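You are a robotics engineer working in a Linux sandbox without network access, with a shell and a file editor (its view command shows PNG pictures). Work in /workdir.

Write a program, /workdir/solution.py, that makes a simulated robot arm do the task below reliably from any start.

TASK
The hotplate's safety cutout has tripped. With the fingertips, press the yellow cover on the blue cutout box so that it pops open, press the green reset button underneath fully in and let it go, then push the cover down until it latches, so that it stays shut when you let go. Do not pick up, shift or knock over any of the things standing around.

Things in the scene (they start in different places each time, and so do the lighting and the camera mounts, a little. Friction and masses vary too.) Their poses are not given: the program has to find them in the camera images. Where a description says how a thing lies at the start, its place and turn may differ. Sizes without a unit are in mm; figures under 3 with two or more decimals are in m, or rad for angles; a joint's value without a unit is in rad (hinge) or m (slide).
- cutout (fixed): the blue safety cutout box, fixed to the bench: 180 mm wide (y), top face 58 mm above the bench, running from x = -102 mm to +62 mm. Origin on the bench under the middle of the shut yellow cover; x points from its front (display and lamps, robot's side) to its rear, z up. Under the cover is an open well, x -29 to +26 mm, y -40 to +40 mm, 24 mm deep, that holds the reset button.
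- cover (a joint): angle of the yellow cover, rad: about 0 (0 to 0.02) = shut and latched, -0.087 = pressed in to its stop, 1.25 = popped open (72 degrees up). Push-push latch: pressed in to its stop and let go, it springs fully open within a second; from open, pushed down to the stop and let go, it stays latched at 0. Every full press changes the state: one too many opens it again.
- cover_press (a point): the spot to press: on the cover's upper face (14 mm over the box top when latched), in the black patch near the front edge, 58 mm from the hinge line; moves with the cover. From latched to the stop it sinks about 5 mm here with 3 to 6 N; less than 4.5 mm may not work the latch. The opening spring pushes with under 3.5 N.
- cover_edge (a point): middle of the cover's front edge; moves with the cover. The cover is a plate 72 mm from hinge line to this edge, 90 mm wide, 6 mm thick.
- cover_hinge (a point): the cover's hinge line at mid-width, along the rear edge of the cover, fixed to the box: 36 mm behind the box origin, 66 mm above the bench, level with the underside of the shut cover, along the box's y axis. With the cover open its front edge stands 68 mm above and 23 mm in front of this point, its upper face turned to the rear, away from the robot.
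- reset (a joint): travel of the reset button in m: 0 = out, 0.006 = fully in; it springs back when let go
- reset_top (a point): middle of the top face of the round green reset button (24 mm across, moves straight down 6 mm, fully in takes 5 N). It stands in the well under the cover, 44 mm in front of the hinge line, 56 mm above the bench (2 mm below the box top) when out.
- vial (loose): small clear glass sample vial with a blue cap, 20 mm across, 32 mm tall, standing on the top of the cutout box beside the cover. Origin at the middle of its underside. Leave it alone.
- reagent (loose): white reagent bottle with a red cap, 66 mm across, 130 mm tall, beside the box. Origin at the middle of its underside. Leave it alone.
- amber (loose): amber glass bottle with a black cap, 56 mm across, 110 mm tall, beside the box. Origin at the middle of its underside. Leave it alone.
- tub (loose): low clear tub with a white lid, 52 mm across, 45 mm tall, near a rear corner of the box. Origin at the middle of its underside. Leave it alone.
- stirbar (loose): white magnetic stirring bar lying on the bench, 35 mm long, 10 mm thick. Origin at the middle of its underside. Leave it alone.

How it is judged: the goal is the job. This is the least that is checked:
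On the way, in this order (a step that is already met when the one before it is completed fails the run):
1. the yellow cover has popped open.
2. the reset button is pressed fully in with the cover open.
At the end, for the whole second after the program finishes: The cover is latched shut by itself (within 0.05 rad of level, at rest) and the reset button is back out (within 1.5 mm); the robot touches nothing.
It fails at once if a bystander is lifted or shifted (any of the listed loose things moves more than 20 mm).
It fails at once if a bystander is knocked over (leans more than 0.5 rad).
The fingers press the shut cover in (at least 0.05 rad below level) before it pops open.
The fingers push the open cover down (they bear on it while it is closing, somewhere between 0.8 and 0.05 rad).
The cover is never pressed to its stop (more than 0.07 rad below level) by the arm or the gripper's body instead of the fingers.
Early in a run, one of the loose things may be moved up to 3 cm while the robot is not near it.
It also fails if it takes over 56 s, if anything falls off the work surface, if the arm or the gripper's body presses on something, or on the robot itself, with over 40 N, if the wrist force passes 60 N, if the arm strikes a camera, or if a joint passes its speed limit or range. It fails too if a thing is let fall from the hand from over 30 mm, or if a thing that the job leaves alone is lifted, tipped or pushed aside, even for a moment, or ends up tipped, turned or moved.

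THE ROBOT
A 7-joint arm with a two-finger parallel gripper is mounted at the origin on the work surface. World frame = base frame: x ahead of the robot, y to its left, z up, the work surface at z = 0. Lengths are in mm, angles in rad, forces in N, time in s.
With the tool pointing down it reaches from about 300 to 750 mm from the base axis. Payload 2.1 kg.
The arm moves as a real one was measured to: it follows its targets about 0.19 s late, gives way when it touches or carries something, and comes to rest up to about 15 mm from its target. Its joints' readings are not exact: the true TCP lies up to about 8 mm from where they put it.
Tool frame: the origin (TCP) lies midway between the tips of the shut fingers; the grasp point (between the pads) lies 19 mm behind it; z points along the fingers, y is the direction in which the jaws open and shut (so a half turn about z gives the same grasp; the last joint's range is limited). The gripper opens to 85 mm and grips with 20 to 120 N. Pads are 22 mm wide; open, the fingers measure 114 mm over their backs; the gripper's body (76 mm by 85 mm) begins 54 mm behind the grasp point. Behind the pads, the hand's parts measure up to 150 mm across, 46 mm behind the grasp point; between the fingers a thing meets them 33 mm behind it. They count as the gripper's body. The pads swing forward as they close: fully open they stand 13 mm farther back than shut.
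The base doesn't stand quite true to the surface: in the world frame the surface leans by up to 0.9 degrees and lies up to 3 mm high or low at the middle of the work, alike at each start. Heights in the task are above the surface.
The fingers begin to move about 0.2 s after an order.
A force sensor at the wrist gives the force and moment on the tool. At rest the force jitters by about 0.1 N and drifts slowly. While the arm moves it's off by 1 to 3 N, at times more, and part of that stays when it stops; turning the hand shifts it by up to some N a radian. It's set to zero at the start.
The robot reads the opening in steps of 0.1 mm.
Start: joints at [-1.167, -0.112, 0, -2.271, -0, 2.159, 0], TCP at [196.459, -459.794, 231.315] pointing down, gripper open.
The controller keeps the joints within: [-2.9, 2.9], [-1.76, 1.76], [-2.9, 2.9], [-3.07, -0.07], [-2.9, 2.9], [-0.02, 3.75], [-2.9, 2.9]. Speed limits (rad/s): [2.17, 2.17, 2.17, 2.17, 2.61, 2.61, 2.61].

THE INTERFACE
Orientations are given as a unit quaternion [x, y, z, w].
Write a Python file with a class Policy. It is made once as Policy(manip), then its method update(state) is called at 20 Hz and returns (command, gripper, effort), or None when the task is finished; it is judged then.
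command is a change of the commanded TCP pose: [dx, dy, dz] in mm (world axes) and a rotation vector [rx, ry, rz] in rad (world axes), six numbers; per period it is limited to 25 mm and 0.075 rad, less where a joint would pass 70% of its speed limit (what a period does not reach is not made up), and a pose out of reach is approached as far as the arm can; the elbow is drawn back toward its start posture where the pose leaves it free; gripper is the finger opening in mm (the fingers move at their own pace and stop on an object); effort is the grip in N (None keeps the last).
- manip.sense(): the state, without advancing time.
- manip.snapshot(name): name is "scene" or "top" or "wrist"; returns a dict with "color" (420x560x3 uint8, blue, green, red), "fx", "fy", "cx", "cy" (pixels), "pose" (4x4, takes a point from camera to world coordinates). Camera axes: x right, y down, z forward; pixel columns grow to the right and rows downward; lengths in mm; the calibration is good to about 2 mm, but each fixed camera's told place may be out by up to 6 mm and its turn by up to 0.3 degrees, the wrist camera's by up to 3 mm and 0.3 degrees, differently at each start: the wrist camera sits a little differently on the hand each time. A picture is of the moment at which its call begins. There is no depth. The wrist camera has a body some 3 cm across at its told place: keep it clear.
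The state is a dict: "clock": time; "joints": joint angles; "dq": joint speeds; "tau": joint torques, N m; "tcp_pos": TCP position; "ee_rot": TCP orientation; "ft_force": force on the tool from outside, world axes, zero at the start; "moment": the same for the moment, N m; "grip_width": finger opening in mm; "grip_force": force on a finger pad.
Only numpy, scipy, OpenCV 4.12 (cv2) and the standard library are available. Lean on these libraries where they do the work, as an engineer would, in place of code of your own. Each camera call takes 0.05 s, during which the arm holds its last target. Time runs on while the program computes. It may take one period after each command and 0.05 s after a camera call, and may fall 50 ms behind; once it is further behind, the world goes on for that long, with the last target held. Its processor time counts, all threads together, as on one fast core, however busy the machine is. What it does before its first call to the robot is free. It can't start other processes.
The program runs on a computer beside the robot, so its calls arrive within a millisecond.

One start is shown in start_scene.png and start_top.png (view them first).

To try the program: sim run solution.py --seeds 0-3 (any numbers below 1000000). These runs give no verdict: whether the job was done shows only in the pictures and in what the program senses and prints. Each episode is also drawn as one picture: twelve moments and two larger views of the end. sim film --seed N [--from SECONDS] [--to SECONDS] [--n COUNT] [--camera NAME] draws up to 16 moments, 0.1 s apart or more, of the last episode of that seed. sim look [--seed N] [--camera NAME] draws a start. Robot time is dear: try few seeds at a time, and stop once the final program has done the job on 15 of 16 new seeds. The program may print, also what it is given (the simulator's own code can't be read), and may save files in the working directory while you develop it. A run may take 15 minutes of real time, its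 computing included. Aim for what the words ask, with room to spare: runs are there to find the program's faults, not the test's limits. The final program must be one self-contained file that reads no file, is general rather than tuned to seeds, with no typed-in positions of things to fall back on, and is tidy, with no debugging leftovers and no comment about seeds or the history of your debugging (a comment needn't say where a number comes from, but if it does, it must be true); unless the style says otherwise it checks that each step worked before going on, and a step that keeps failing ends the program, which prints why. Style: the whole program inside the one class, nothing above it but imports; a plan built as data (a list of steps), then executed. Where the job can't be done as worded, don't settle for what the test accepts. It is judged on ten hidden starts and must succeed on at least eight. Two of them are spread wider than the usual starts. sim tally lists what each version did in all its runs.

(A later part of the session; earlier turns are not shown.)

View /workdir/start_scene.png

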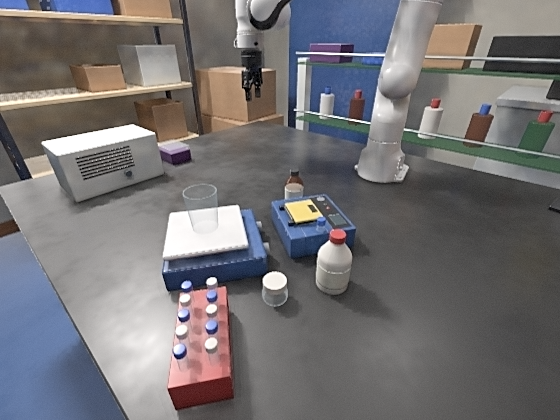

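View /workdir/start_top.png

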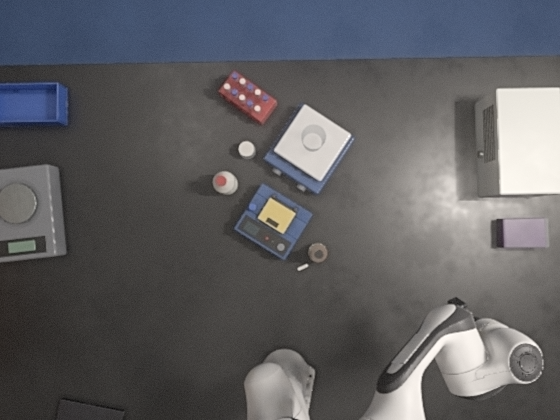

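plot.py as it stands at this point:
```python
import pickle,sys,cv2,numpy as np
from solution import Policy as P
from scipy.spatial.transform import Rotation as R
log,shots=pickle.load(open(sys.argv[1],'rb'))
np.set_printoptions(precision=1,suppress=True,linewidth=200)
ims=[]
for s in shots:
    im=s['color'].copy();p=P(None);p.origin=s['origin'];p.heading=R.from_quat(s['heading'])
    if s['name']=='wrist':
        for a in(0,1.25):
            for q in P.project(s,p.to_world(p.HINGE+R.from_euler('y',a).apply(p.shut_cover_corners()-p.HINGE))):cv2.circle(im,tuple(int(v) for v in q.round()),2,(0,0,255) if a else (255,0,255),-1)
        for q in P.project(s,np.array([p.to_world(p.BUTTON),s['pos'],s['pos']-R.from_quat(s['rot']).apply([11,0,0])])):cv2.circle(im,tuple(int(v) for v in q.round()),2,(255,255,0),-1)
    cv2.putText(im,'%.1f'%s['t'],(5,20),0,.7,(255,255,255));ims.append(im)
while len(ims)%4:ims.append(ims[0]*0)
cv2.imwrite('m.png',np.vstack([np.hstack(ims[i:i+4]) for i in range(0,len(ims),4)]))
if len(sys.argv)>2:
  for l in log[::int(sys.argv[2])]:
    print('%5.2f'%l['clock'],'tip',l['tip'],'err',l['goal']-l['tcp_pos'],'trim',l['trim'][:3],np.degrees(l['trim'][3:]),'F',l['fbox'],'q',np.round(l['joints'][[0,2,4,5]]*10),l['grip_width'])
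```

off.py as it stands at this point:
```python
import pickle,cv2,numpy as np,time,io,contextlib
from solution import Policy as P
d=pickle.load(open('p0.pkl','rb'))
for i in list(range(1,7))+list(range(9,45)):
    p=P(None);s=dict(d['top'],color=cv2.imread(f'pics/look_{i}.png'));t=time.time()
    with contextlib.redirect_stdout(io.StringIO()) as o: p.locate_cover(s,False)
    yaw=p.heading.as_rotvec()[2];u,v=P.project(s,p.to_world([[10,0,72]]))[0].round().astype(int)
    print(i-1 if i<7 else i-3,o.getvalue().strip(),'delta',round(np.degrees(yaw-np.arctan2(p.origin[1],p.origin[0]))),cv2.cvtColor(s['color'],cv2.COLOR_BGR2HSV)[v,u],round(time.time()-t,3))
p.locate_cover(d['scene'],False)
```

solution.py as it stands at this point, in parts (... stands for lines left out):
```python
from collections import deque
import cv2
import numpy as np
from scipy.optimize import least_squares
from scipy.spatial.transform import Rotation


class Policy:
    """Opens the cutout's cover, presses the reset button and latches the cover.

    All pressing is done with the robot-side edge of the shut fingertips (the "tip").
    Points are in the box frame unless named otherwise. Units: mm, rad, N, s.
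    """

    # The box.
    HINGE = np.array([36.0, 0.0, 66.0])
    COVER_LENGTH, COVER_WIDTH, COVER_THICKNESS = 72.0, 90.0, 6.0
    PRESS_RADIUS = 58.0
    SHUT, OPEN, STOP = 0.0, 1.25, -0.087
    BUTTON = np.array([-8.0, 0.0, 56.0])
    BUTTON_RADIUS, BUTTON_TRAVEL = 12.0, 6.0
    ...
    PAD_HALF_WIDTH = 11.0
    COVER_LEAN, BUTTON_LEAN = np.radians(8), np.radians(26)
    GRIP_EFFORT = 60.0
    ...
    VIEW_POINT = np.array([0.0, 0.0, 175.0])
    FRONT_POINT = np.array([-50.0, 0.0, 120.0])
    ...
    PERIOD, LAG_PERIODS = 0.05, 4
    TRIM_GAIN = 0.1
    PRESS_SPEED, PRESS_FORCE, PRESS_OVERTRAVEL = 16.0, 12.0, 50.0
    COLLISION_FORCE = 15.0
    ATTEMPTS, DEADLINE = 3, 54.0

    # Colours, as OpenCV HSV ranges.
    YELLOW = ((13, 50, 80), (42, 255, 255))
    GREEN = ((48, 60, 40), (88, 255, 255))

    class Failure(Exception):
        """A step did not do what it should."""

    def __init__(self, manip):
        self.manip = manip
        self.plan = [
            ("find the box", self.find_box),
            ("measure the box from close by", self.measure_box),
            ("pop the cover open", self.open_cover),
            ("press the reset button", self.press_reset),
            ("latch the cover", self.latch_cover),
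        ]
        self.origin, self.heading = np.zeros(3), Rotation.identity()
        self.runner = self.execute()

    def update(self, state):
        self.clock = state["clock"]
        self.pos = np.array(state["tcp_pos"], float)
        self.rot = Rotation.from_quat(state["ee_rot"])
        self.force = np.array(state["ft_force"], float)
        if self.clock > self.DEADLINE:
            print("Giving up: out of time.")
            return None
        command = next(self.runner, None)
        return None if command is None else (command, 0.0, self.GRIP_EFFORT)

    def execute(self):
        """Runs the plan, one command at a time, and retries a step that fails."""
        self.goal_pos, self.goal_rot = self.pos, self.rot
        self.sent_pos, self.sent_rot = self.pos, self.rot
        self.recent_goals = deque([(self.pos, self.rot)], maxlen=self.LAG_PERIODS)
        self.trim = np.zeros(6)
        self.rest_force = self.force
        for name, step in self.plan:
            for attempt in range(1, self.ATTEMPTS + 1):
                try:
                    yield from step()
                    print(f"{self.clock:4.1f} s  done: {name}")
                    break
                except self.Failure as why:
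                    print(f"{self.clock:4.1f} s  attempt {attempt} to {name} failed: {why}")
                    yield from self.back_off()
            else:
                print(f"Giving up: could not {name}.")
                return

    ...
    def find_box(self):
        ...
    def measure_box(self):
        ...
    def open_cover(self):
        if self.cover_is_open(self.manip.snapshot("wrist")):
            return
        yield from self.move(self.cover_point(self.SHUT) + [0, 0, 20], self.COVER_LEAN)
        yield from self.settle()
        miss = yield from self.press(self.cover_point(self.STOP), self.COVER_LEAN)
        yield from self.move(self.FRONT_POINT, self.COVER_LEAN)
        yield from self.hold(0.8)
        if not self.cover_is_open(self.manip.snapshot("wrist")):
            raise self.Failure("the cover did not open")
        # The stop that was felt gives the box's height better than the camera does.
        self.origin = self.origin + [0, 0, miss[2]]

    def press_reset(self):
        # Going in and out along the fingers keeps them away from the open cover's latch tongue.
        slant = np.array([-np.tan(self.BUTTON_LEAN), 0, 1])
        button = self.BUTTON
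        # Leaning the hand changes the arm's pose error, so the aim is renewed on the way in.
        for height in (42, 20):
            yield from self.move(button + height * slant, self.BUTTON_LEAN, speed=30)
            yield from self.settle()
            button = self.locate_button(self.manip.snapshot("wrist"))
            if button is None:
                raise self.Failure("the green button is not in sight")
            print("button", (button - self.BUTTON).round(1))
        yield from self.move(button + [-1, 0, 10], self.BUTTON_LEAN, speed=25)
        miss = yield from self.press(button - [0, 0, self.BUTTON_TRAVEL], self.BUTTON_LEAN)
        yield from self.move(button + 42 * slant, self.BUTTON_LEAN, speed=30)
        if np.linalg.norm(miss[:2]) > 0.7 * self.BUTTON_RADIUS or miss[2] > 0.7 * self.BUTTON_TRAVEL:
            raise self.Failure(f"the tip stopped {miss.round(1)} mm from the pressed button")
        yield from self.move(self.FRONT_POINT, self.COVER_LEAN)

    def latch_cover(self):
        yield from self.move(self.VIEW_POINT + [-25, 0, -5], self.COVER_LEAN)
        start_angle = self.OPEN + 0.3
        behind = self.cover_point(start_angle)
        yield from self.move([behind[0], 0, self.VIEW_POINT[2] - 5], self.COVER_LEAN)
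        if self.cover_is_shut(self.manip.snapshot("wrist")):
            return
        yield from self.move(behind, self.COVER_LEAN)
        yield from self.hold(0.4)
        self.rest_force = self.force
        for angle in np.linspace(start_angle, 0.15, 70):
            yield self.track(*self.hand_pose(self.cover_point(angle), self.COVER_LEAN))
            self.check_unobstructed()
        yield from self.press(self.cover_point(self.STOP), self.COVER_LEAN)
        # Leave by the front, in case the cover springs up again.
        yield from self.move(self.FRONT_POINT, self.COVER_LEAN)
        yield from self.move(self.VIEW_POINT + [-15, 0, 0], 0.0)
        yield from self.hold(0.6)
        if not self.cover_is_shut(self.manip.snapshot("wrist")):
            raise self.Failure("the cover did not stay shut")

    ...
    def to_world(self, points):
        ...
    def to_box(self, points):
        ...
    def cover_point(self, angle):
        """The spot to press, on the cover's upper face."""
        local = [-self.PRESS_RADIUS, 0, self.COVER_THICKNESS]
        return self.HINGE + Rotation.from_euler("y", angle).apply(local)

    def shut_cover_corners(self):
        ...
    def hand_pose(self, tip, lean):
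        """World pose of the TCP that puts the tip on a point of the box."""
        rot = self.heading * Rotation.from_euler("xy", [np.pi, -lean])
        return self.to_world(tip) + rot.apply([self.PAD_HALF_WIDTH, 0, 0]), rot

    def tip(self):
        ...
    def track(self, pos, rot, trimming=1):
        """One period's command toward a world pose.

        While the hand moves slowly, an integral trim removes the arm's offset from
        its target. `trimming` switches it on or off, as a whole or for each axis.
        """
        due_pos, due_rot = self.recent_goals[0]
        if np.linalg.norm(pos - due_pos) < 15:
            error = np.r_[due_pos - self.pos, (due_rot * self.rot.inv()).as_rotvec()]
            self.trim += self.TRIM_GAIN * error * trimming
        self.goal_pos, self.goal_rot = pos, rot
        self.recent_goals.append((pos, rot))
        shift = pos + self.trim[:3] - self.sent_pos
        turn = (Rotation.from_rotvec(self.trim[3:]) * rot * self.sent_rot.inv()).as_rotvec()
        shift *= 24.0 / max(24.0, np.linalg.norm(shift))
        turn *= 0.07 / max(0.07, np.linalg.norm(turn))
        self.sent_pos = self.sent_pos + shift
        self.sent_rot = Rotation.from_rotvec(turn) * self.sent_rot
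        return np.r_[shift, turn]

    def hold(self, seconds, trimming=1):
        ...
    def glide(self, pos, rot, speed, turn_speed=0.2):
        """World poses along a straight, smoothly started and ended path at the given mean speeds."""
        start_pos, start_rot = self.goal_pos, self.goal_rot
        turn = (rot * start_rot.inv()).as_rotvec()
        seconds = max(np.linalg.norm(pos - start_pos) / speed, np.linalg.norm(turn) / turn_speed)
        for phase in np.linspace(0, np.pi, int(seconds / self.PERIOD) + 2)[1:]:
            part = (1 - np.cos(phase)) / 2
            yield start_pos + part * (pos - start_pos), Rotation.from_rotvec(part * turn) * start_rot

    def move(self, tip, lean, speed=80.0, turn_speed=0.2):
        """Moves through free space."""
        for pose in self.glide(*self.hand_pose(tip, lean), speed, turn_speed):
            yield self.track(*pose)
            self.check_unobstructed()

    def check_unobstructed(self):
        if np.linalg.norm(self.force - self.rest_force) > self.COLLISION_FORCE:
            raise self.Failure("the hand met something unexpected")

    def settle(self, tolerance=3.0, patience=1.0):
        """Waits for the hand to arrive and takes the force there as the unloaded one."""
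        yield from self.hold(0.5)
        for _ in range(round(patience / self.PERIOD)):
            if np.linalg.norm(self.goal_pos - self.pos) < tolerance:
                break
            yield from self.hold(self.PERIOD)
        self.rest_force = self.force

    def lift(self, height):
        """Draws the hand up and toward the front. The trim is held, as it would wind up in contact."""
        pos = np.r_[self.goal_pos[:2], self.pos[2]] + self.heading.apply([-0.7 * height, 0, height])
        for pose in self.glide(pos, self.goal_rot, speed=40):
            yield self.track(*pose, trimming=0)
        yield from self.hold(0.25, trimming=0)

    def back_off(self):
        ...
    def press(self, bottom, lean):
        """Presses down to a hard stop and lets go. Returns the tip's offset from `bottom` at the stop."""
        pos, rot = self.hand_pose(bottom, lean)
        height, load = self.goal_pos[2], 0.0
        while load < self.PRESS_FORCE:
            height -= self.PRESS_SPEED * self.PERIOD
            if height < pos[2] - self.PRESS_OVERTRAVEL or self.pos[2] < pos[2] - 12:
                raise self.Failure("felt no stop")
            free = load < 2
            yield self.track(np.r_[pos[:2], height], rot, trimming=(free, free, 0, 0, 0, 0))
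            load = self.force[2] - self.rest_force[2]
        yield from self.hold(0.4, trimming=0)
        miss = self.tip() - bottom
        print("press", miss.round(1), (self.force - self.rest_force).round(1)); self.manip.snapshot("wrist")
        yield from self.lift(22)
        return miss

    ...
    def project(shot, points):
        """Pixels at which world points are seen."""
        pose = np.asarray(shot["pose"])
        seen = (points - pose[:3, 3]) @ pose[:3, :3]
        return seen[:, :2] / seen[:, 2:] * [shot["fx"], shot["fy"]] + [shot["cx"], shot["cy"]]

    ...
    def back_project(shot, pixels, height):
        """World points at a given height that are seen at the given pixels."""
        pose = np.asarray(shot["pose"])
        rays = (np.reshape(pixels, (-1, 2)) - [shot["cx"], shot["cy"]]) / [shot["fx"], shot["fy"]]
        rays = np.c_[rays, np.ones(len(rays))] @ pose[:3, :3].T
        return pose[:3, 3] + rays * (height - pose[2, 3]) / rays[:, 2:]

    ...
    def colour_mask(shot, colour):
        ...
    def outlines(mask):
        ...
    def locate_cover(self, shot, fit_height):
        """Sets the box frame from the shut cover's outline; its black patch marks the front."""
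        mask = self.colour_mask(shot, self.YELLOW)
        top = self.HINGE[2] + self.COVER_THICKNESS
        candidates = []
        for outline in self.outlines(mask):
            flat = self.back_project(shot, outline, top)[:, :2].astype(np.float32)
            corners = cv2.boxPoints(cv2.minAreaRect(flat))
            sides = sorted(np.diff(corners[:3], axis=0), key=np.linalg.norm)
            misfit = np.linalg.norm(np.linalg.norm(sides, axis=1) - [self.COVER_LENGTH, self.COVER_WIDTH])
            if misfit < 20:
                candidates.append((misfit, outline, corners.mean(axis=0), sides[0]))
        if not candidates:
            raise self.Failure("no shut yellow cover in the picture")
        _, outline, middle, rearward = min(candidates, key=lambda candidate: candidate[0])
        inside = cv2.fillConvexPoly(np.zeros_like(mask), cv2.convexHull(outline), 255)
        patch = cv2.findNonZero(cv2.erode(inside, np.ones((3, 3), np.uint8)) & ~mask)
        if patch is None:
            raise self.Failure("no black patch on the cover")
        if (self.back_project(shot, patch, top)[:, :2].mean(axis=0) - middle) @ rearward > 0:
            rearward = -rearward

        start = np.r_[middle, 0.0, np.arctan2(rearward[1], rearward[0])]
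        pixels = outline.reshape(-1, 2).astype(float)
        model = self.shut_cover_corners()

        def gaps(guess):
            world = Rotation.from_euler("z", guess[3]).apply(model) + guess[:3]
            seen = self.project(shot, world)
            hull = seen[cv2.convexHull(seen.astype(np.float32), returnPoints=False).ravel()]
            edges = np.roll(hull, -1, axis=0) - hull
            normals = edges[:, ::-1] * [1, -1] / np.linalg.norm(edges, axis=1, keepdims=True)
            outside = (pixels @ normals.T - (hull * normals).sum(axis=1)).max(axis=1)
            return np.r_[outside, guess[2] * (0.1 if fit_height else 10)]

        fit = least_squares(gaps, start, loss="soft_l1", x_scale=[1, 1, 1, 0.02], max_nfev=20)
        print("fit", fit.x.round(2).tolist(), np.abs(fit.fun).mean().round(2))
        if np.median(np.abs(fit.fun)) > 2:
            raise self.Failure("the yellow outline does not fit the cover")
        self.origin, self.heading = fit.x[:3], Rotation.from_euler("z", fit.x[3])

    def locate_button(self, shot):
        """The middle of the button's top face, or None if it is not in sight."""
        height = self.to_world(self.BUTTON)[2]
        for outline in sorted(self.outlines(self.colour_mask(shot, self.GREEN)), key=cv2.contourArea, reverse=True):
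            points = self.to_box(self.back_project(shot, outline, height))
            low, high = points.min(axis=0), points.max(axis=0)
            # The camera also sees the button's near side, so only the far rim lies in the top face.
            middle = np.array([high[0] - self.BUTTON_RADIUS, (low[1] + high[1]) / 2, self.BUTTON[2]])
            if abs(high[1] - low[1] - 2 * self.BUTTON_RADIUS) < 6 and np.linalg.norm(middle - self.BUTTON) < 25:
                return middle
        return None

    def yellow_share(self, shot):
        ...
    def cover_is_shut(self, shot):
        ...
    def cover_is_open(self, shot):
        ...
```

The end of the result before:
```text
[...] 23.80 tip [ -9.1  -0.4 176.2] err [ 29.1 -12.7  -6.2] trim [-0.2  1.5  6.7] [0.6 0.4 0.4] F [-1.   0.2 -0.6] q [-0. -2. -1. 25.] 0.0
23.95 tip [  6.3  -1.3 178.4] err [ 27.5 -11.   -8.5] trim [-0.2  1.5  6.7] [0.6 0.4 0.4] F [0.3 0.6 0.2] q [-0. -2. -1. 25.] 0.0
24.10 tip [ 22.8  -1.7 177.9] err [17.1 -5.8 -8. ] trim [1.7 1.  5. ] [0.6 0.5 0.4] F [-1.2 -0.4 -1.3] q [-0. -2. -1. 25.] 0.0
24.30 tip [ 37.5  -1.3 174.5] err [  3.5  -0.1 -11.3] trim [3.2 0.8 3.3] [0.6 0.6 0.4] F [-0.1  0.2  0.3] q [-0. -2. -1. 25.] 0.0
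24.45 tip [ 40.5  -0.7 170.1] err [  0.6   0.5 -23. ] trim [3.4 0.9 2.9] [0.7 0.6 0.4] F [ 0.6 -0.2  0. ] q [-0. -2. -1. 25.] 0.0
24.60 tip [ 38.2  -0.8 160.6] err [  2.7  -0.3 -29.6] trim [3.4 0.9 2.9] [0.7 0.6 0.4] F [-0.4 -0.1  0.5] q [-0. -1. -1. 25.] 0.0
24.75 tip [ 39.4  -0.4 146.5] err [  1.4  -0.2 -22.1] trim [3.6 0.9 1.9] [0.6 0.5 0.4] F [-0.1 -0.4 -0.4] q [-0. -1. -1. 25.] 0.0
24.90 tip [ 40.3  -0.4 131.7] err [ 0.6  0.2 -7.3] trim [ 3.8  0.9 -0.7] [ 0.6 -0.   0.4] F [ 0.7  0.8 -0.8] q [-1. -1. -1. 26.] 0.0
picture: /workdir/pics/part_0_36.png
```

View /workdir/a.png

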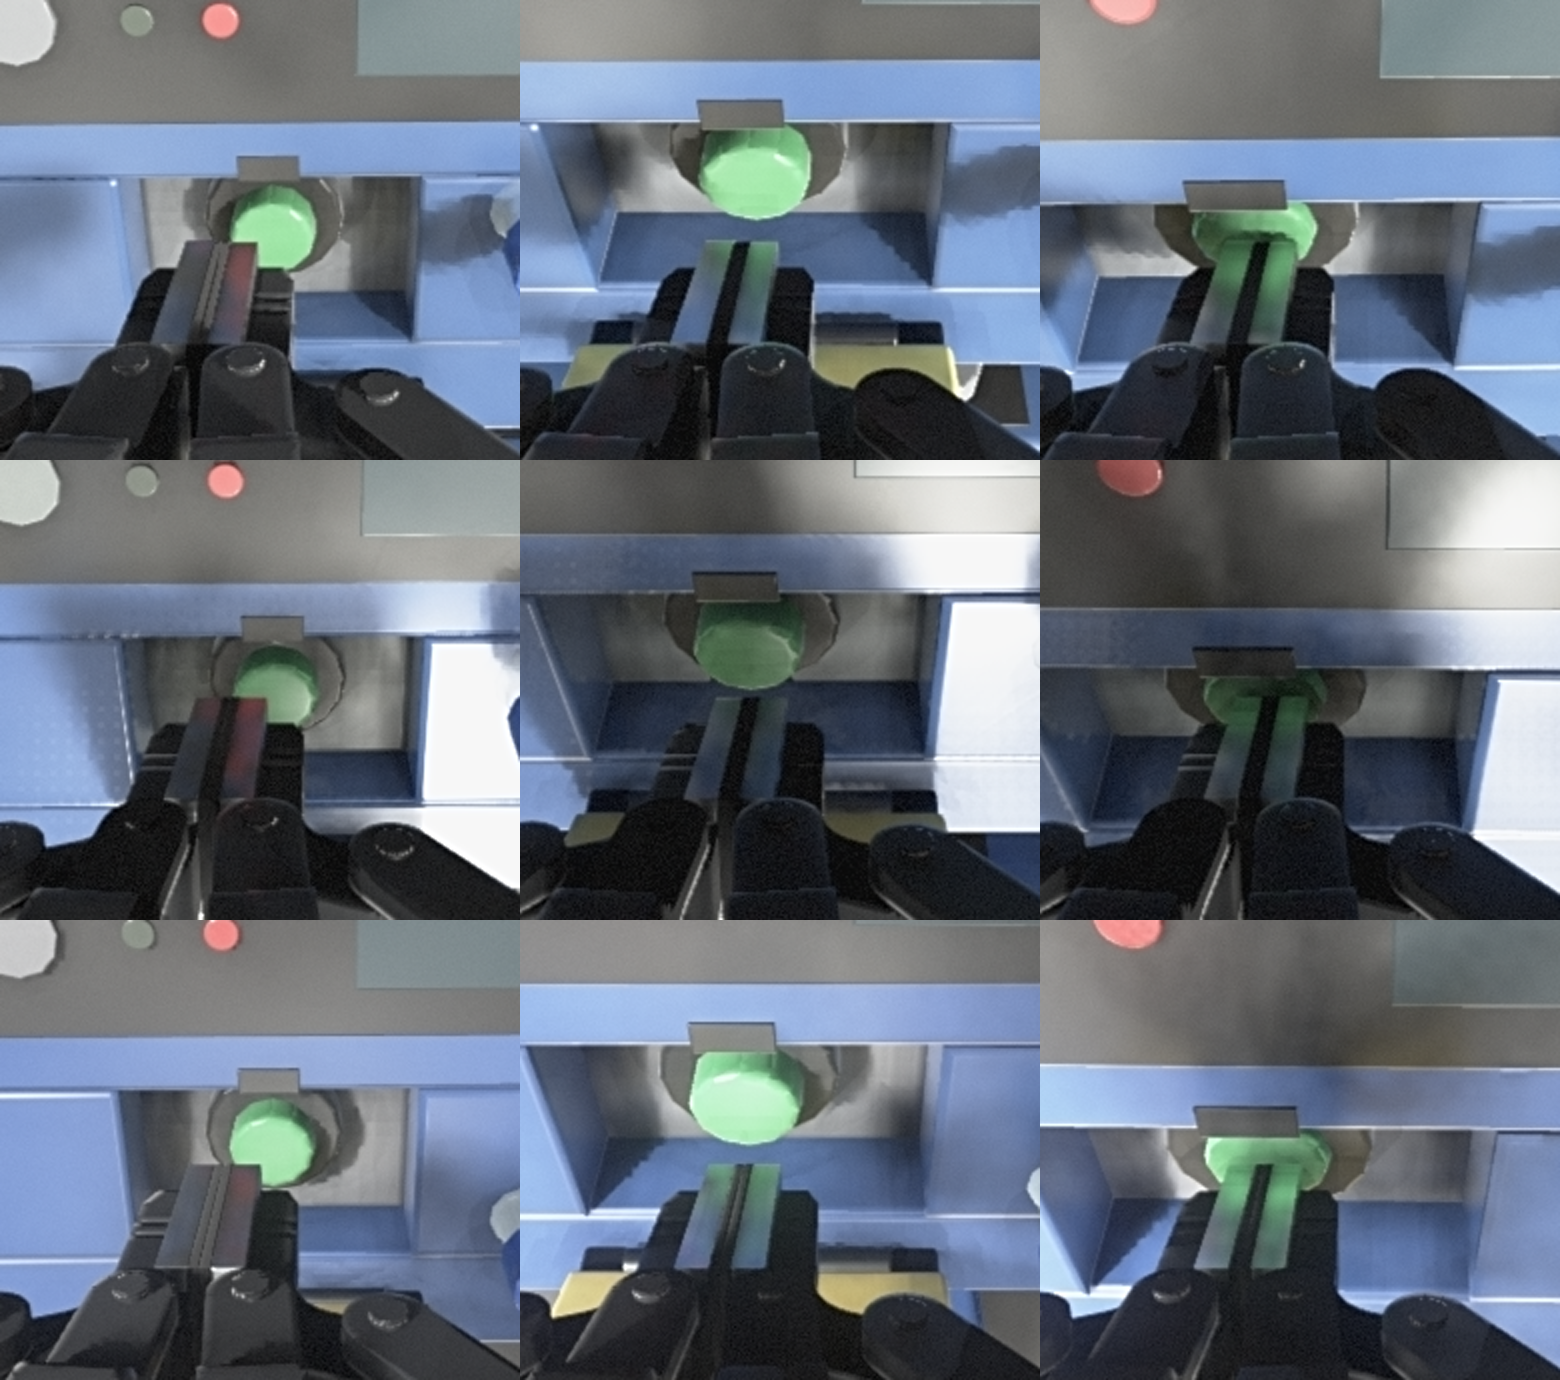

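```bash
cd /workdir; cat > col.py <<'E'
import pickle,glob,cv2,numpy as np
from solution import Policy as P
from scipy.spatial.transform import Rotation as R
for f in sorted(glob.glob('logs/*')):
    log,sh=pickle.load(open(f,'rb'));o=[]
    for s in sh:
        if s['name']!='wrist':continue
        h=cv2.cvtColor(cv2.GaussianBlur(s['color'],(3,3),0),cv2.COLOR_BGR2HSV)
        for n,c in(('Y',P.YELLOW),('G',P.GREEN)):
            m=cv2.erode(P.colour_mask(s,c),np.ones((7,7)))>0
            if m.sum()>(6000 if n=='Y' else 300):o.append('%s H%d-%d S%d V%d'%(n,*np.percentile(h[m][:,0],[2,98]),np.percentile(h[m][:,1],2),np.percentile(h[m][:,2],2)))
    print(f[5:-4],' | '.join(o))
E
python3 col.py; python3 plot.py logs/46652_52.pkl
```

View /workdir/m.png

```text
44318_-33 Y H28-29 S78 V236 | Y H28-29 S77 V236 | Y H27-29 S77 V147 | G H63-65 S71 V114 | G H63-66 S68 V83 | G H62-75 S66 V89 | G H57-78 S76 V72 | G H62-64 S71 V181 | Y H27-29 S73 V148 | Y H28-29 S77 V236
46225_-82 Y H27-28 S55 V229 | Y H27-28 S56 V229 | Y H25-28 S55 V136 | G H60-71 S64 V50 | G H59-72 S65 V47 | G H60-78 S70 V58 | G H62-64 S72 V136 | Y H25-28 S55 V148 | Y H27-28 S56 V229
46652_52 Y H25-27 S73 V228 | Y H25-27 S73 V227 | Y H23-27 S72 V143 | G H64-67 S63 V132 | G H65-71 S62 V97 | G H65-80 S65 V95 | G H63-75 S74 V106 | G H64-66 S69 V210 | Y H23-27 S71 V147 | Y H25-27 S72 V225
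```

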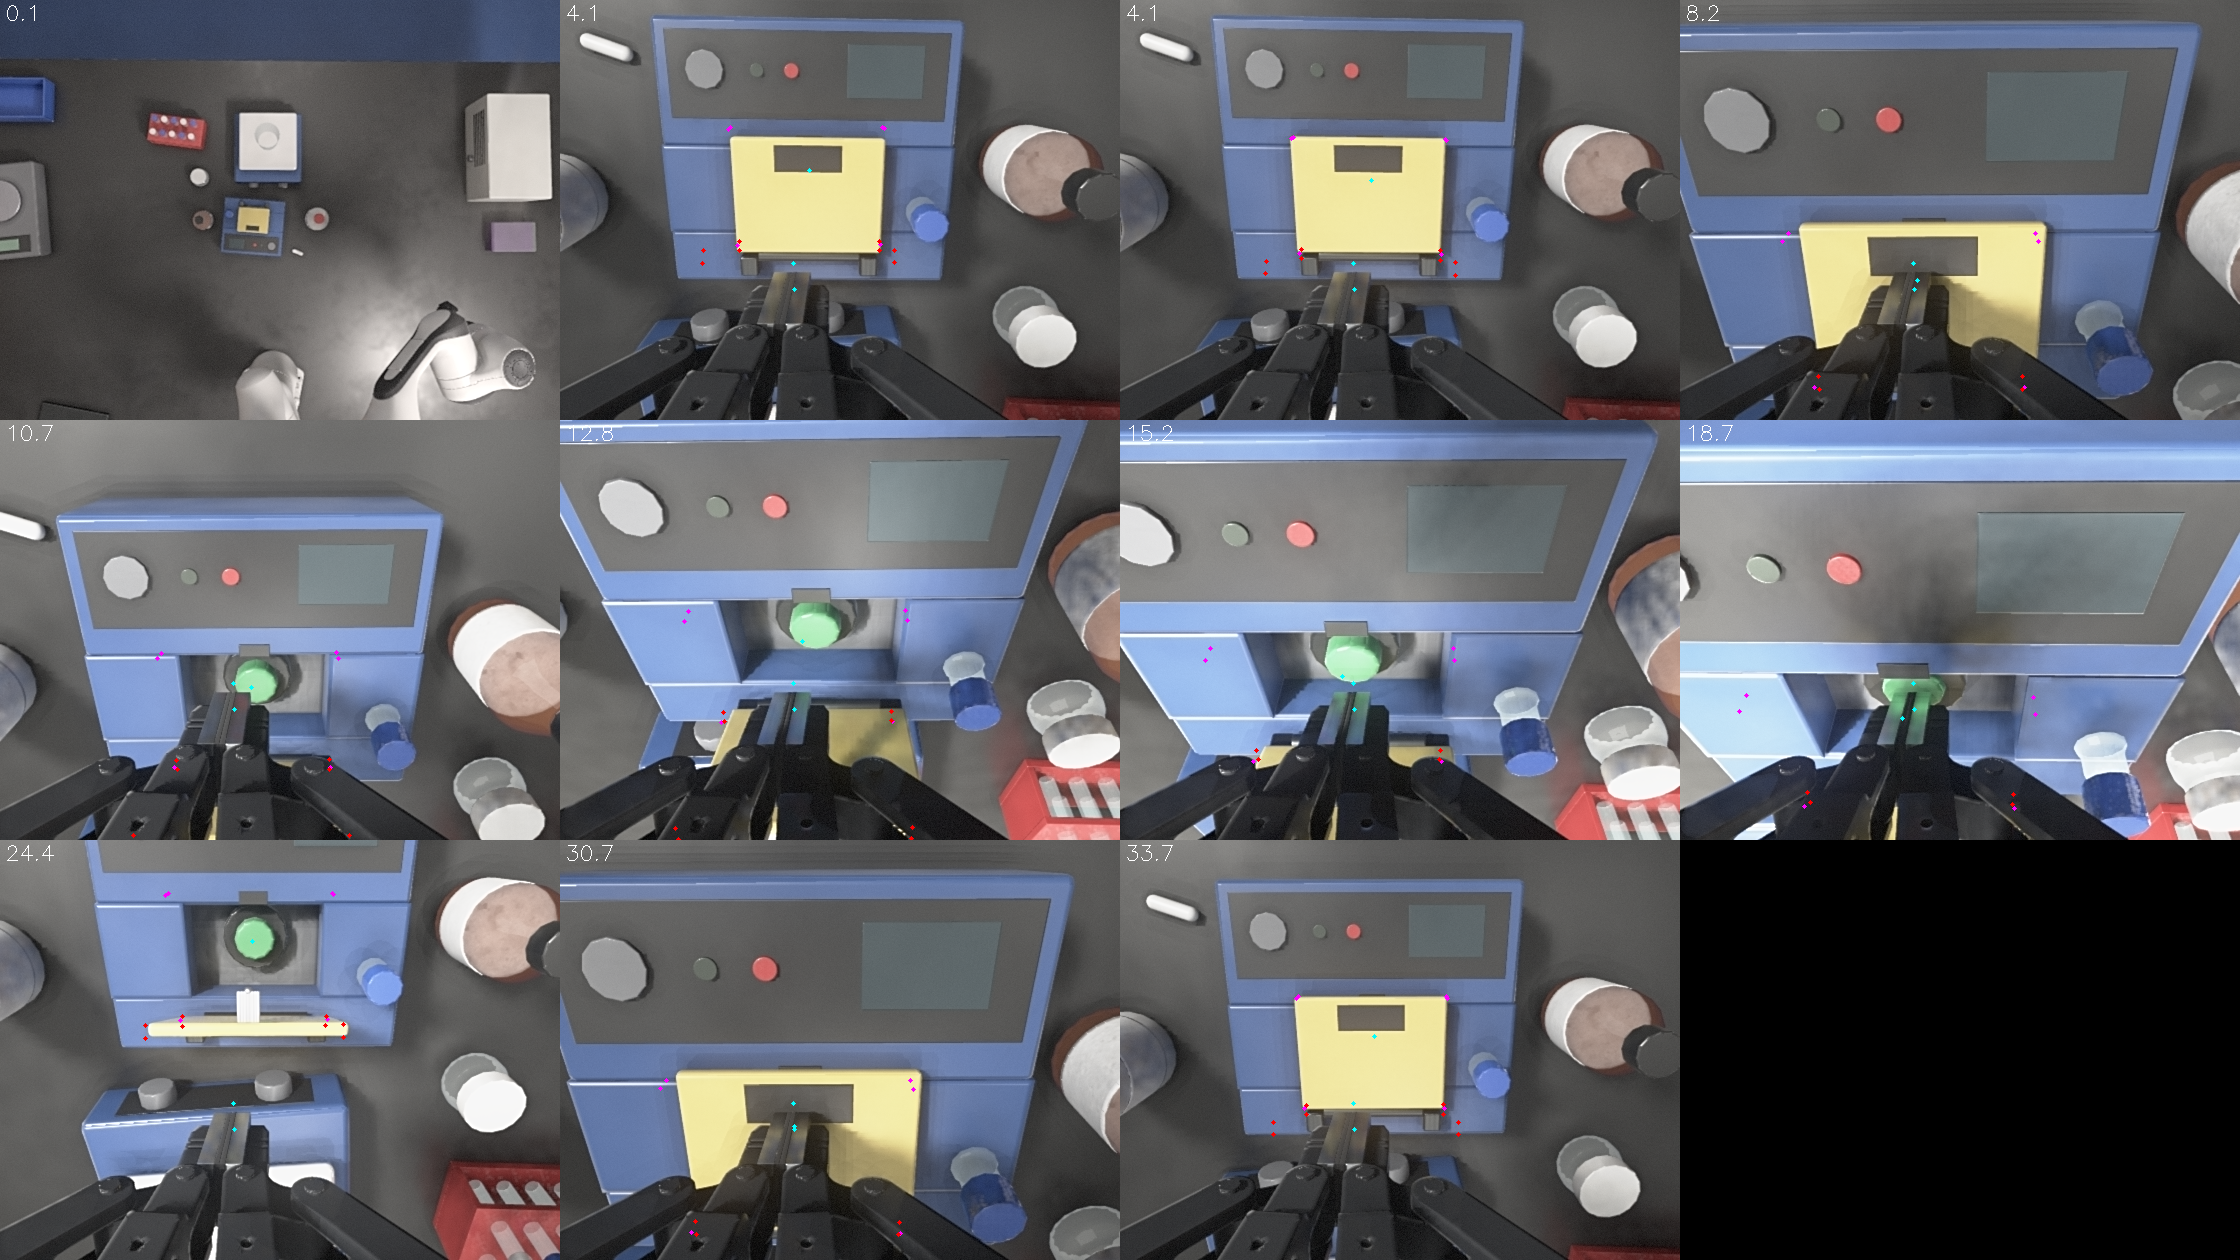

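```bash
cd /workdir; cat > solution.py <<'E'
from collections import deque

import cv2
import numpy as np
from scipy.optimize import least_squares
from scipy.spatial.transform import Rotation


class Policy:
    """Opens the cutout's cover, presses the reset button and latches the cover.

    All pressing is done with the robot-side edge of the shut fingertips (the "tip").
    Points are in the box frame unless named otherwise. Units: mm, rad, N, s.
    """

    # The box.
    HINGE = np.array([36.0, 0.0, 66.0])
    COVER_LENGTH, COVER_WIDTH, COVER_THICKNESS = 72.0, 90.0, 6.0
    PRESS_RADIUS = 58.0
    SHUT, OPEN, STOP = 0.0, 1.25, -0.087
    BUTTON = np.array([-8.0, 0.0, 56.0])
    BUTTON_RADIUS, BUTTON_TRAVEL = 12.0, 6.0

    # The hand leans toward the box's front: a little on the cover, so that the same
    # edge always bears, and more on the button, so that its body clears the open cover.
    PAD_HALF_WIDTH = 11.0
    COVER_LEAN, BUTTON_LEAN = np.radians(8), np.radians(26)
    GRIP_EFFORT = 60.0

    # Places for the tip that are clear of the cover at any angle.
    VIEW_POINT = np.array([15.0, 0.0, 175.0])
    FRONT_POINT = np.array([-42.0, 0.0, 140.0])

    # Motion and touch.
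    PERIOD, LAG_PERIODS = 0.05, 4
    TRIM_GAIN = 0.1
    PRESS_SPEED, PRESS_FORCE = 16.0, 12.0
    COLLISION_FORCE = 15.0
    ATTEMPTS, DEADLINE = 3, 54.0

    # By how many grey levels a colour must stand out; several, as glare and shade weaken it.
    COLOUR_LEVELS = {"yellow": (16, 26, 40), "green": (8, 14, 24)}

    class Failure(Exception):
        """A step did not do what it should."""

    def __init__(self, manip):
        self.manip = manip
        self.plan = [
            ("find the box", self.find_box),
            ("measure the box from close by", self.measure_box),
            ("pop the cover open", self.open_cover),
            ("press the reset button", self.press_reset),
            ("latch the cover", self.latch_cover),
        ]
        self.origin, self.heading = np.zeros(3), Rotation.identity()
        self.runner = self.execute()

    def update(self, state):
        self.clock = state["clock"]
        self.pos = np.array(state["tcp_pos"], float)
        self.rot = Rotation.from_quat(state["ee_rot"])
        self.force = np.array(state["ft_force"], float)
        if self.clock > self.DEADLINE:
            print("Giving up: out of time.")
            return None
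        command = next(self.runner, None)
        return None if command is None else (command, 0.0, self.GRIP_EFFORT)

    def execute(self):
        """Runs the plan, one command at a time, and retries a step that fails."""
        self.goal_pos, self.goal_rot = self.pos, self.rot
        self.sent_pos, self.sent_rot = self.pos, self.rot
        self.recent_goals = deque([(self.pos, self.rot)], maxlen=self.LAG_PERIODS)
        self.trim = np.zeros(6)
        self.rest_force = self.force
        for name, step in self.plan:
            for attempt in range(1, self.ATTEMPTS + 1):
                try:
                    yield from step()
                    print(f"{self.clock:4.1f} s  done: {name}")
                    break
                except self.Failure as why:
                    print(f"{self.clock:4.1f} s  attempt {attempt} to {name} failed: {why}")
                    yield from self.back_off()
            else:
                print(f"Giving up: could not {name}.")
                return

    # ---------------------------------------------------------------- steps

    def find_box(self):
        yield from self.hold(0.1)
        try:
            self.locate_cover(self.look("top"), fit_height=False)
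        except self.Failure:
            self.locate_cover(self.look("scene"), fit_height=False)

    def measure_box(self):
        yield from self.move(self.VIEW_POINT + [0, 0, 40], 0.0, speed=220, turn_speed=0.6)
        yield from self.move(self.VIEW_POINT, 0.0)
        yield from self.hold(0.7)
        try:
            self.locate_cover(self.look("wrist"), fit_height=True)
        except self.Failure:
            # Glare on the cover moves away when it is seen from another side.
            yield from self.move(self.VIEW_POINT + [-15, 0, 20], 2 * self.COVER_LEAN)
            yield from self.hold(0.7)
            self.locate_cover(self.look("wrist"), fit_height=True)

    def open_cover(self):
        if self.cover_is_open(self.look("wrist")):
            return
        yield from self.move(self.cover_point(self.SHUT) + [0, 0, 20], self.COVER_LEAN)
        yield from self.settle()
        miss = yield from self.press(self.cover_point(self.STOP), self.COVER_LEAN)
        # The stop that was felt gives the box's height better than the camera does.
        self.origin = self.origin + [0, 0, miss[2]]
        yield from self.move(self.FRONT_POINT, self.COVER_LEAN)
        yield from self.hold(0.8)
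        if not self.cover_is_open(self.look("wrist")):
            raise self.Failure("the cover did not open")

    def press_reset(self):
        # Going in and out along the fingers keeps them away from the open cover's latch tongue.
        slant = np.array([-np.tan(self.BUTTON_LEAN), 0, 1])
        button = self.BUTTON
        # Leaning the hand changes the arm's pose error, so the aim is renewed on the way in.
        for height in (46, 27):
            yield from self.move(button + height * slant, self.BUTTON_LEAN, speed=30)
            yield from self.settle()
            button = self.locate_button(self.look("wrist"))
            if button is None:
                raise self.Failure("the green button is not in sight")
        yield from self.move(button + 10 * slant, self.BUTTON_LEAN, speed=25)
        miss = yield from self.press(button - [0, 0, self.BUTTON_TRAVEL], self.BUTTON_LEAN)
        yield from self.move(button + 42 * slant, self.BUTTON_LEAN, speed=30)
        on_button = np.linalg.norm(miss[:2]) < 0.7 * self.BUTTON_RADIUS
        if not (on_button and -1.3 < miss[2] / self.BUTTON_TRAVEL < 0.7):
            raise self.Failure(f"the tip stopped {miss.round(1)} mm from the pressed button")
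        yield from self.move(self.FRONT_POINT, self.COVER_LEAN)

    def latch_cover(self):
        start_angle = self.OPEN + 0.3
        behind = self.cover_point(start_angle)
        for x in (self.FRONT_POINT[0] / 2, behind[0]):
            yield from self.move([x, 0, self.VIEW_POINT[2]], self.COVER_LEAN)
        if self.cover_is_shut(self.look("wrist")):
            return
        yield from self.move(behind, self.COVER_LEAN)
        yield from self.hold(0.4)
        self.rest_force = self.force
        for angle in np.linspace(start_angle, 0.15, 70):
            yield self.track(*self.hand_pose(self.cover_point(angle), self.COVER_LEAN))
            self.check_unobstructed()
        yield from self.press(self.cover_point(self.STOP), self.COVER_LEAN)
        # Leave by the front, in case the cover springs up again.
        yield from self.move(self.FRONT_POINT, self.COVER_LEAN)
        yield from self.hold(1.0)
        if not self.cover_is_shut(self.look("wrist")):
            raise self.Failure("the cover did not stay shut")

    # ------------------------------------------------------------- geometry

    def to_world(self, points):
        return self.origin + self.heading.apply(points)

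    def to_box(self, points):
        return self.heading.inv().apply(points - self.origin)

    def cover_point(self, angle):
        """The spot to press, on the cover's upper face."""
        local = [-self.PRESS_RADIUS, 0, self.COVER_THICKNESS]
        return self.HINGE + Rotation.from_euler("y", angle).apply(local)

    def shut_cover_corners(self):
        return self.HINGE + [[x, side * self.COVER_WIDTH / 2, z] for x in (-self.COVER_LENGTH, 0)
                             for side in (-1, 1) for z in (0, self.COVER_THICKNESS)]

    def hand_pose(self, tip, lean):
        """World pose of the TCP that puts the tip on a point of the box."""
        rot = self.heading * Rotation.from_euler("xy", [np.pi, -lean])
        return self.to_world(tip) + rot.apply([self.PAD_HALF_WIDTH, 0, 0]), rot

    def world_tip(self):
        return self.pos - self.rot.apply([self.PAD_HALF_WIDTH, 0, 0])

    # --------------------------------------------------------------- motion

    def track(self, pos, rot, trimming=1):
        """One period's command toward a world pose.

        While the hand moves slowly, an integral trim removes the arm's offset from
        its target. `trimming` switches it on or off, as a whole or for each axis.
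        """
        due_pos, due_rot = self.recent_goals[0]
        if np.linalg.norm(pos - due_pos) < 15:
            error = np.r_[due_pos - self.pos, (due_rot * self.rot.inv()).as_rotvec()]
            self.trim += self.TRIM_GAIN * error * trimming
        self.goal_pos, self.goal_rot = pos, rot
        self.recent_goals.append((pos, rot))
        shift = pos + self.trim[:3] - self.sent_pos
        turn = (Rotation.from_rotvec(self.trim[3:]) * rot * self.sent_rot.inv()).as_rotvec()
        shift *= 24.0 / max(24.0, np.linalg.norm(shift))
        turn *= 0.07 / max(0.07, np.linalg.norm(turn))
        self.sent_pos = self.sent_pos + shift
        self.sent_rot = Rotation.from_rotvec(turn) * self.sent_rot
        return np.r_[shift, turn]

    def hold(self, seconds, trimming=1):
        for _ in range(round(seconds / self.PERIOD)):
            yield self.track(self.goal_pos, self.goal_rot, trimming)

    def glide(self, pos, rot, speed, turn_speed=0.2):
        """World poses along a straight, smoothly started and ended path at the given mean speeds."""
        start_pos, start_rot = self.goal_pos, self.goal_rot
        turn = (rot * start_rot.inv()).as_rotvec()
        seconds = max(np.linalg.norm(pos - start_pos) / speed, np.linalg.norm(turn) / turn_speed)
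        for phase in np.linspace(0, np.pi, int(seconds / self.PERIOD) + 2)[1:]:
            part = (1 - np.cos(phase)) / 2
            yield start_pos + part * (pos - start_pos), Rotation.from_rotvec(part * turn) * start_rot

    def move(self, tip, lean, speed=80.0, turn_speed=0.2):
        """Moves through free space."""
        for pose in self.glide(*self.hand_pose(tip, lean), speed, turn_speed):
            yield self.track(*pose)
            self.check_unobstructed()

    def check_unobstructed(self):
        if np.linalg.norm(self.force - self.rest_force) > self.COLLISION_FORCE:
            raise self.Failure("the hand met something unexpected")

    def settle(self, tolerance=3.0, patience=1.0):
        """Waits for the hand to arrive and takes the force there as the unloaded one."""
        yield from self.hold(0.5)
        for _ in range(round(patience / self.PERIOD)):
            if np.linalg.norm(self.goal_pos - self.pos) < tolerance:
                break
            yield from self.hold(self.PERIOD)
        self.rest_force = self.force

    def lift(self, height):
        """Draws the hand up and toward the front. The trim is held, as it would wind up in contact."""
        pos = np.r_[self.goal_pos[:2], self.pos[2]] + self.heading.apply([-0.7 * height, 0, height])
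        for pose in self.glide(pos, self.goal_rot, speed=40):
            yield self.track(*pose, trimming=0)
        yield from self.hold(0.25, trimming=0)

    def back_off(self):
        """Gets the tip off the box and the cover after a failure."""
        if self.world_tip()[2] < self.to_world(self.FRONT_POINT)[2] - 10:
            yield from self.lift(20)
            for pose in self.glide(*self.hand_pose(self.FRONT_POINT, self.COVER_LEAN), speed=40):
                yield self.track(*pose)
            yield from self.hold(0.5)
        else:
            yield from self.lift(10)

    def press(self, bottom, lean):
        """Presses down to a hard stop and lets go. Returns the tip's offset from `bottom` at the stop."""
        pos, rot = self.hand_pose(bottom, lean)
        height, load = self.goal_pos[2], 0.0
        while load < self.PRESS_FORCE:
            # The arm gives way, so its target may sink much farther than the hand does.
            height -= self.PRESS_SPEED * self.PERIOD
            if height < pos[2] - 50 or self.pos[2] < pos[2] - 15:
                raise self.Failure("felt no stop")
            free = load < 2
            yield self.track(np.r_[pos[:2], height], rot, trimming=(free, free, 0, 0, 0, 0))
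            load = self.force[2] - self.rest_force[2]
        yield from self.hold(0.4, trimming=0)
        miss = self.to_box(self.world_tip()) - bottom
        yield from self.lift(22)
        return miss

    # --------------------------------------------------------------- vision

    def look(self, camera):
        """A snapshot; in the wrist camera's, the rows with the fingers, which mirror colours, are blanked."""
        shot = dict(self.manip.snapshot(camera))
        shot["color"] = cv2.GaussianBlur(shot["color"], (3, 3), 0)
        if camera == "wrist":
            shot["color"][int(self.project(shot, self.world_tip()[None])[0, 1]):] = 0
        return shot

    @staticmethod
    def project(shot, points):
        """Pixels at which world points are seen."""
        pose = np.asarray(shot["pose"])
        seen = (points - pose[:3, 3]) @ pose[:3, :3]
        return seen[:, :2] / seen[:, 2:] * [shot["fx"], shot["fy"]] + [shot["cx"], shot["cy"]]

    @staticmethod
    def back_project(shot, pixels, height):
        """World points at a given height that are seen at the given pixels."""
        pose = np.asarray(shot["pose"])
        rays = (np.reshape(pixels, (-1, 2)) - [shot["cx"], shot["cy"]]) / [shot["fx"], shot["fy"]]
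        rays = np.c_[rays, np.ones(len(rays))] @ pose[:3, :3].T
        return pose[:3, 3] + rays * (height - pose[2, 3]) / rays[:, 2:]

    def colour_masks(self, shot, colour):
        """Masks of a colour, from the most lenient to the strictest."""
        blue, green, red = cv2.split(shot["color"])
        if colour == "yellow":
            strength = cv2.subtract(cv2.min(red, green), blue)
        else:
            strength = cv2.subtract(green, cv2.max(red, blue))
        return [cv2.inRange(strength, level, 255) for level in self.COLOUR_LEVELS[colour]]

    def blobs(self, shot, colour):
        """The outline of each sizeable patch of a colour, with the mask it came from."""
        for mask in self.colour_masks(shot, colour):
            for outline in cv2.findContours(mask, cv2.RETR_EXTERNAL, cv2.CHAIN_APPROX_NONE)[0]:
                if len(outline) > 40 and cv2.contourArea(outline) > 150:
                    yield outline, mask

    def locate_cover(self, shot, fit_height):
        """Sets the box frame from the shut cover's outline; its black patch marks the front."""
        top = self.cover_point(self.SHUT)[2]
        candidates = []
        for outline, mask in self.blobs(shot, "yellow"):
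            flat = self.back_project(shot, outline, top)[:, :2].astype(np.float32)
            corners = cv2.boxPoints(cv2.minAreaRect(flat))
            sides = sorted(np.diff(corners[:3], axis=0), key=np.linalg.norm)
            size = np.linalg.norm(sides, axis=1)
            misfit = np.linalg.norm(size - [self.COVER_LENGTH, self.COVER_WIDTH])
            if misfit > 20 or cv2.contourArea(flat) < 0.75 * size.prod():
                continue
            inside = cv2.fillConvexPoly(np.zeros_like(mask), cv2.convexHull(outline), 255)
            patch = cv2.findNonZero(cv2.erode(inside, np.ones((5, 5), np.uint8)) & ~mask)
            if patch is None:
                continue
            middle = corners.mean(axis=0)
            patch_offset = (self.back_project(shot, patch, top)[:, :2].mean(axis=0) - middle) @ sides[0] / size[0]
            if abs(patch_offset) > 10:
                candidates.append((misfit, outline, middle, -np.sign(patch_offset) * sides[0]))
        if not candidates:
            raise self.Failure("no shut yellow cover in the picture")
        _, outline, middle, rearward = min(candidates, key=lambda candidate: candidate[0])
        guess = np.r_[middle, 0.0, np.arctan2(rearward[1], rearward[0])]
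        self.fit_cover(shot, outline.reshape(-1, 2), guess, fit_height)

    def fit_cover(self, shot, pixels, guess, fit_height):
        """Refines the box's x, y, z and heading until the cover's silhouette meets its outline."""
        model = self.shut_cover_corners()

        def gaps(frame):
            seen = self.project(shot, Rotation.from_euler("z", frame[3]).apply(model) + frame[:3])
            hull = seen[cv2.convexHull(seen.astype(np.float32), returnPoints=False).ravel()]
            edges = np.roll(hull, -1, axis=0) - hull
            normals = edges[:, ::-1] * [1, -1] / np.linalg.norm(edges, axis=1, keepdims=True)
            outside = (pixels @ normals.T - (hull * normals).sum(axis=1)).max(axis=1)
            return np.r_[outside, frame[2] * (0.1 if fit_height else 10)]

        fit = least_squares(gaps, guess, loss="soft_l1", x_scale=[1, 1, 1, 0.02], max_nfev=20)
        if np.median(np.abs(fit.fun)) > 2:
            raise self.Failure("the yellow outline does not fit the cover")
        self.origin, self.heading = fit.x[:3], Rotation.from_euler("z", fit.x[3])

    def locate_button(self, shot):
        """The middle of the button's top face, or None if it is not in sight."""
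        found = []
        for outline, _ in self.blobs(shot, "green"):
            points = self.to_box(self.back_project(shot, outline, self.to_world(self.BUTTON)[2]))
            low, high = points.min(axis=0), points.max(axis=0)
            # The camera also sees the button's near side, so only the far rim lies in the top face.
            middle = np.array([high[0] - self.BUTTON_RADIUS, (low[1] + high[1]) / 2, self.BUTTON[2]])
            if abs(high[1] - low[1] - 2 * self.BUTTON_RADIUS) < 6 and np.linalg.norm(middle - self.BUTTON) < 28:
                found.append(middle)
        return np.median(found, axis=0) if found else None

    def yellow_share(self, shot):
        """How much of the place where the shut cover's front half would be looks yellow."""
        top = self.cover_point(self.SHUT)[2]
        area = self.to_world([[x, y, top] for x, y in ((-32, -40), (-32, 40), (-4, 40), (-4, -40))])
        mask = self.colour_masks(shot, "yellow")[0]
        region = cv2.fillConvexPoly(np.zeros_like(mask), self.project(shot, area).round().astype(np.int32), 255)
        return cv2.mean(mask, region)[0] / 255

    def cover_is_shut(self, shot):
        return self.yellow_share(shot) > 0.35 and self.locate_button(shot) is None

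    def cover_is_open(self, shot):
        return self.yellow_share(shot) < 0.35 and self.locate_button(shot) is not None
E
cat > off.py <<'E'
import pickle,cv2,numpy as np,time,glob
from solution import Policy as P
from scipy.spatial.transform import Rotation as R
np.set_printoptions(precision=1,suppress=True,linewidth=220)
class M:
    def snapshot(s,n):return s.s
def wash(im,g,k=1):return np.clip(k*(im*(1-g)+np.array([245,250,255])*g),0,255).astype(np.uint8)
V=[(0,1),(.4,1),(.6,1),(0,.5),(0,1.2)]
d=pickle.load(open('p0.pkl','rb'));m=M();worst=0
for i in list(range(1,7))+list(range(9,45)):
    o=[]
    for g,k in V:
        p=P(m);m.s=dict(d['top'],color=wash(cv2.imread(f'pics/look_{i}.png'),g,k));t=time.time()
        try:p.locate_cover(p.look('top'),False);o.append(np.r_[p.origin[:2],np.degrees(p.heading.as_rotvec()[2])])
        except P.Failure as e:print(i,g,k,e)
        worst=max(worst,time.time()-t)
    if np.ptp(o,axis=0).max()>3:print(i,o)
print('time',worst)
m.s=d['scene'];p.locate_cover(p.look('scene'),False);print(p.origin,p.heading.as_rotvec())
for f in sorted(glob.glob('logs/*')):
    log,sh=pickle.load(open(f,'rb'));print(f)
    for j,s in enumerate(sh):
        if s['name']!='wrist':continue
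        o=[]
        for g,k in V:
            p=P(m);p.pos=s['pos'];p.rot=R.from_quat(s['rot']);p.origin=s['origin'];p.heading=R.from_quat(s['heading']);m.s=dict(s,color=wash(s['color'],g,k));c=p.look('wrist')
            if j==1:
                try:p.locate_cover(c,True);o.append(str(p.origin))
                except P.Failure:o.append('X')
            else:
                b=p.locate_button(c);o.append('%.2f %s'%(p.yellow_share(c),None if b is None else (b-p.BUTTON)[:2]))
        print('  %.1f'%s['t'],' | '.join(o))
E
python3 off.py
```

```text
2 0 1.2 the yellow outline does not fit the cover
5 0.6 1 the yellow outline does not fit the cover
5 0 0.5 the yellow outline does not fit the cover
13 0 1.2 the yellow outline does not fit the cover
22 0.6 1 the yellow outline does not fit the cover
28 0.6 1 the yellow outline does not fit the cover
28 0 0.5 the yellow outline does not fit the cover
time 0.012387514114379883
[584.7 -86.9  -0. ] [ 0.   0.  -0.3]
logs/44318_-33.pkl
  3.9 [516.5 -32.2  -4.3] | [516.2 -32.   -2.8] | [516.6 -32.2  -4.7] | [516.7 -32.3  -5. ] | [516.4 -32.2  -3.2]
  3.9 0.78 None | 0.77 None | 0.74 None | 0.74 None | 0.79 None
  8.4 0.15 None | 0.14 None | 0.14 None | 0.14 None | 0.15 None
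  11.0 0.00 [-16.    3.8] | 0.00 [-16.    3.8] | 0.00 [-16.1   3.8] | 0.00 [-16.    3.8] | 0.00 [-16.    3.8]
  13.2 0.00 [-6.7  7.9] | 0.00 [-6.7  7.9] | 0.00 [-6.7  7.8] | 0.00 [-7.4  7.9] | 0.00 [-6.7  7.9]
  15.5 0.00 [-8.7  7.7] | 0.00 [-9.4  7.5] | 0.00 [-9.1  7.6] | 0.00 [-9.4  7.6] | 0.00 [-8.7  7.6]
  19.1 0.00 None | 0.00 None | 0.00 None | 0.00 None | 0.00 None
  24.8 0.00 [-1.1  2.5] | 0.00 [-1.7  2.5] | 0.00 [-2.3  2.6] | 0.00 [-1.7  2.6] | 0.00 [-1.1  2.6]
  31.2 0.05 None | 0.05 None | 0.05 None | 0.05 None | 0.05 None
  34.3 0.78 None | 0.77 None | 0.75 None | 0.75 None | 0.79 None
logs/46225_-82.pkl
  3.5 [465.6 -82.4  -4.8] | [465.5 -82.2  -3.5] | [465.8 -82.5  -5.6] | [465.8 -82.5  -5.5] | [465.4 -82.4  -4.3]
  3.5 0.77 None | 0.76 None | 0.74 None | 0.74 None | 0.79 None
  7.9 0.14 None | 0.14 None | 0.14 None | 0.14 None | 0.14 None
  10.4 0.00 [-16.1   3.5] | 0.00 [-16.1   3.6] | 0.00 [-16.1   3.6] | 0.00 [-16.1   3.4] | 0.00 [-16.1   3.8]
  12.6 0.00 [-8.7  7.3] | 0.00 [-8.8  7.2] | 0.00 [-9.4  7.3] | 0.00 [-9.1  7.1] | 0.00 [-8.7  7.3]
  14.9 0.00 [-11.    6.4] | 0.00 [-11.    6.1] | 0.00 [-11.7   5.5] | 0.00 [-11.    6.4] | 0.00 [-11.    6.4]
  18.5 0.00 None | 0.00 None | 0.00 None | 0.00 None | 0.00 None
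  24.1 0.00 [-1.7  2.2] | 0.00 [-2.6  2.2] | 0.00 [-4.1  2. ] | 0.00 [-2.6  2.1] | 0.00 [-1.7  2.1]
  30.4 0.04 None | 0.04 None | 0.04 None | 0.04 None | 0.04 None
  33.5 0.78 None | 0.76 None | 0.74 None | 0.74 None | 0.79 None
logs/46652_52.pkl
  4.1 [481.7  51.4  -4.4] | [481.6  51.4  -4.3] | [481.   51.6  -2.3] | [481.   51.6  -2.2] | [482.   51.8  -4.9]
  4.1 0.79 None | 0.77 None | 0.75 None | 0.75 None | 0.80 None
  8.2 0.10 None | 0.10 None | 0.10 None | 0.10 None | 0.10 None
  10.7 0.00 [-15.5   2.5] | 0.00 [-15.5   2.5] | 0.00 [-15.5   2.5] | 0.00 [-15.5   2.2] | 0.00 [-15.5   2.5]
  12.8 0.00 [-7.5  6.2] | 0.00 [-7.5  6.1] | 0.00 [-7.2  6.1] | 0.00 [-7.6  6.3] | 0.00 [-7.5  6.3]
  15.2 0.00 [-8.6  5.6] | 0.00 [-8.6  5.5] | 0.00 [-9.   5.4] | 0.00 [-9.3  5.4] | 0.00 [-9.3  5.7]
  18.7 0.00 None | 0.00 None | 0.00 None | 0.00 None | 0.00 None
  24.4 0.00 [-0.6  1. ] | 0.00 [-1.8  1. ] | 0.00 [-2.5  1. ] | 0.00 [-1.8  1. ] | 0.00 [-0.6  1. ]
  30.7 0.04 None | 0.04 None | 0.04 None | 0.04 None | 0.04 None
  33.7 0.80 None | 0.77 None | 0.74 None | 0.74 None | 0.81 None
```

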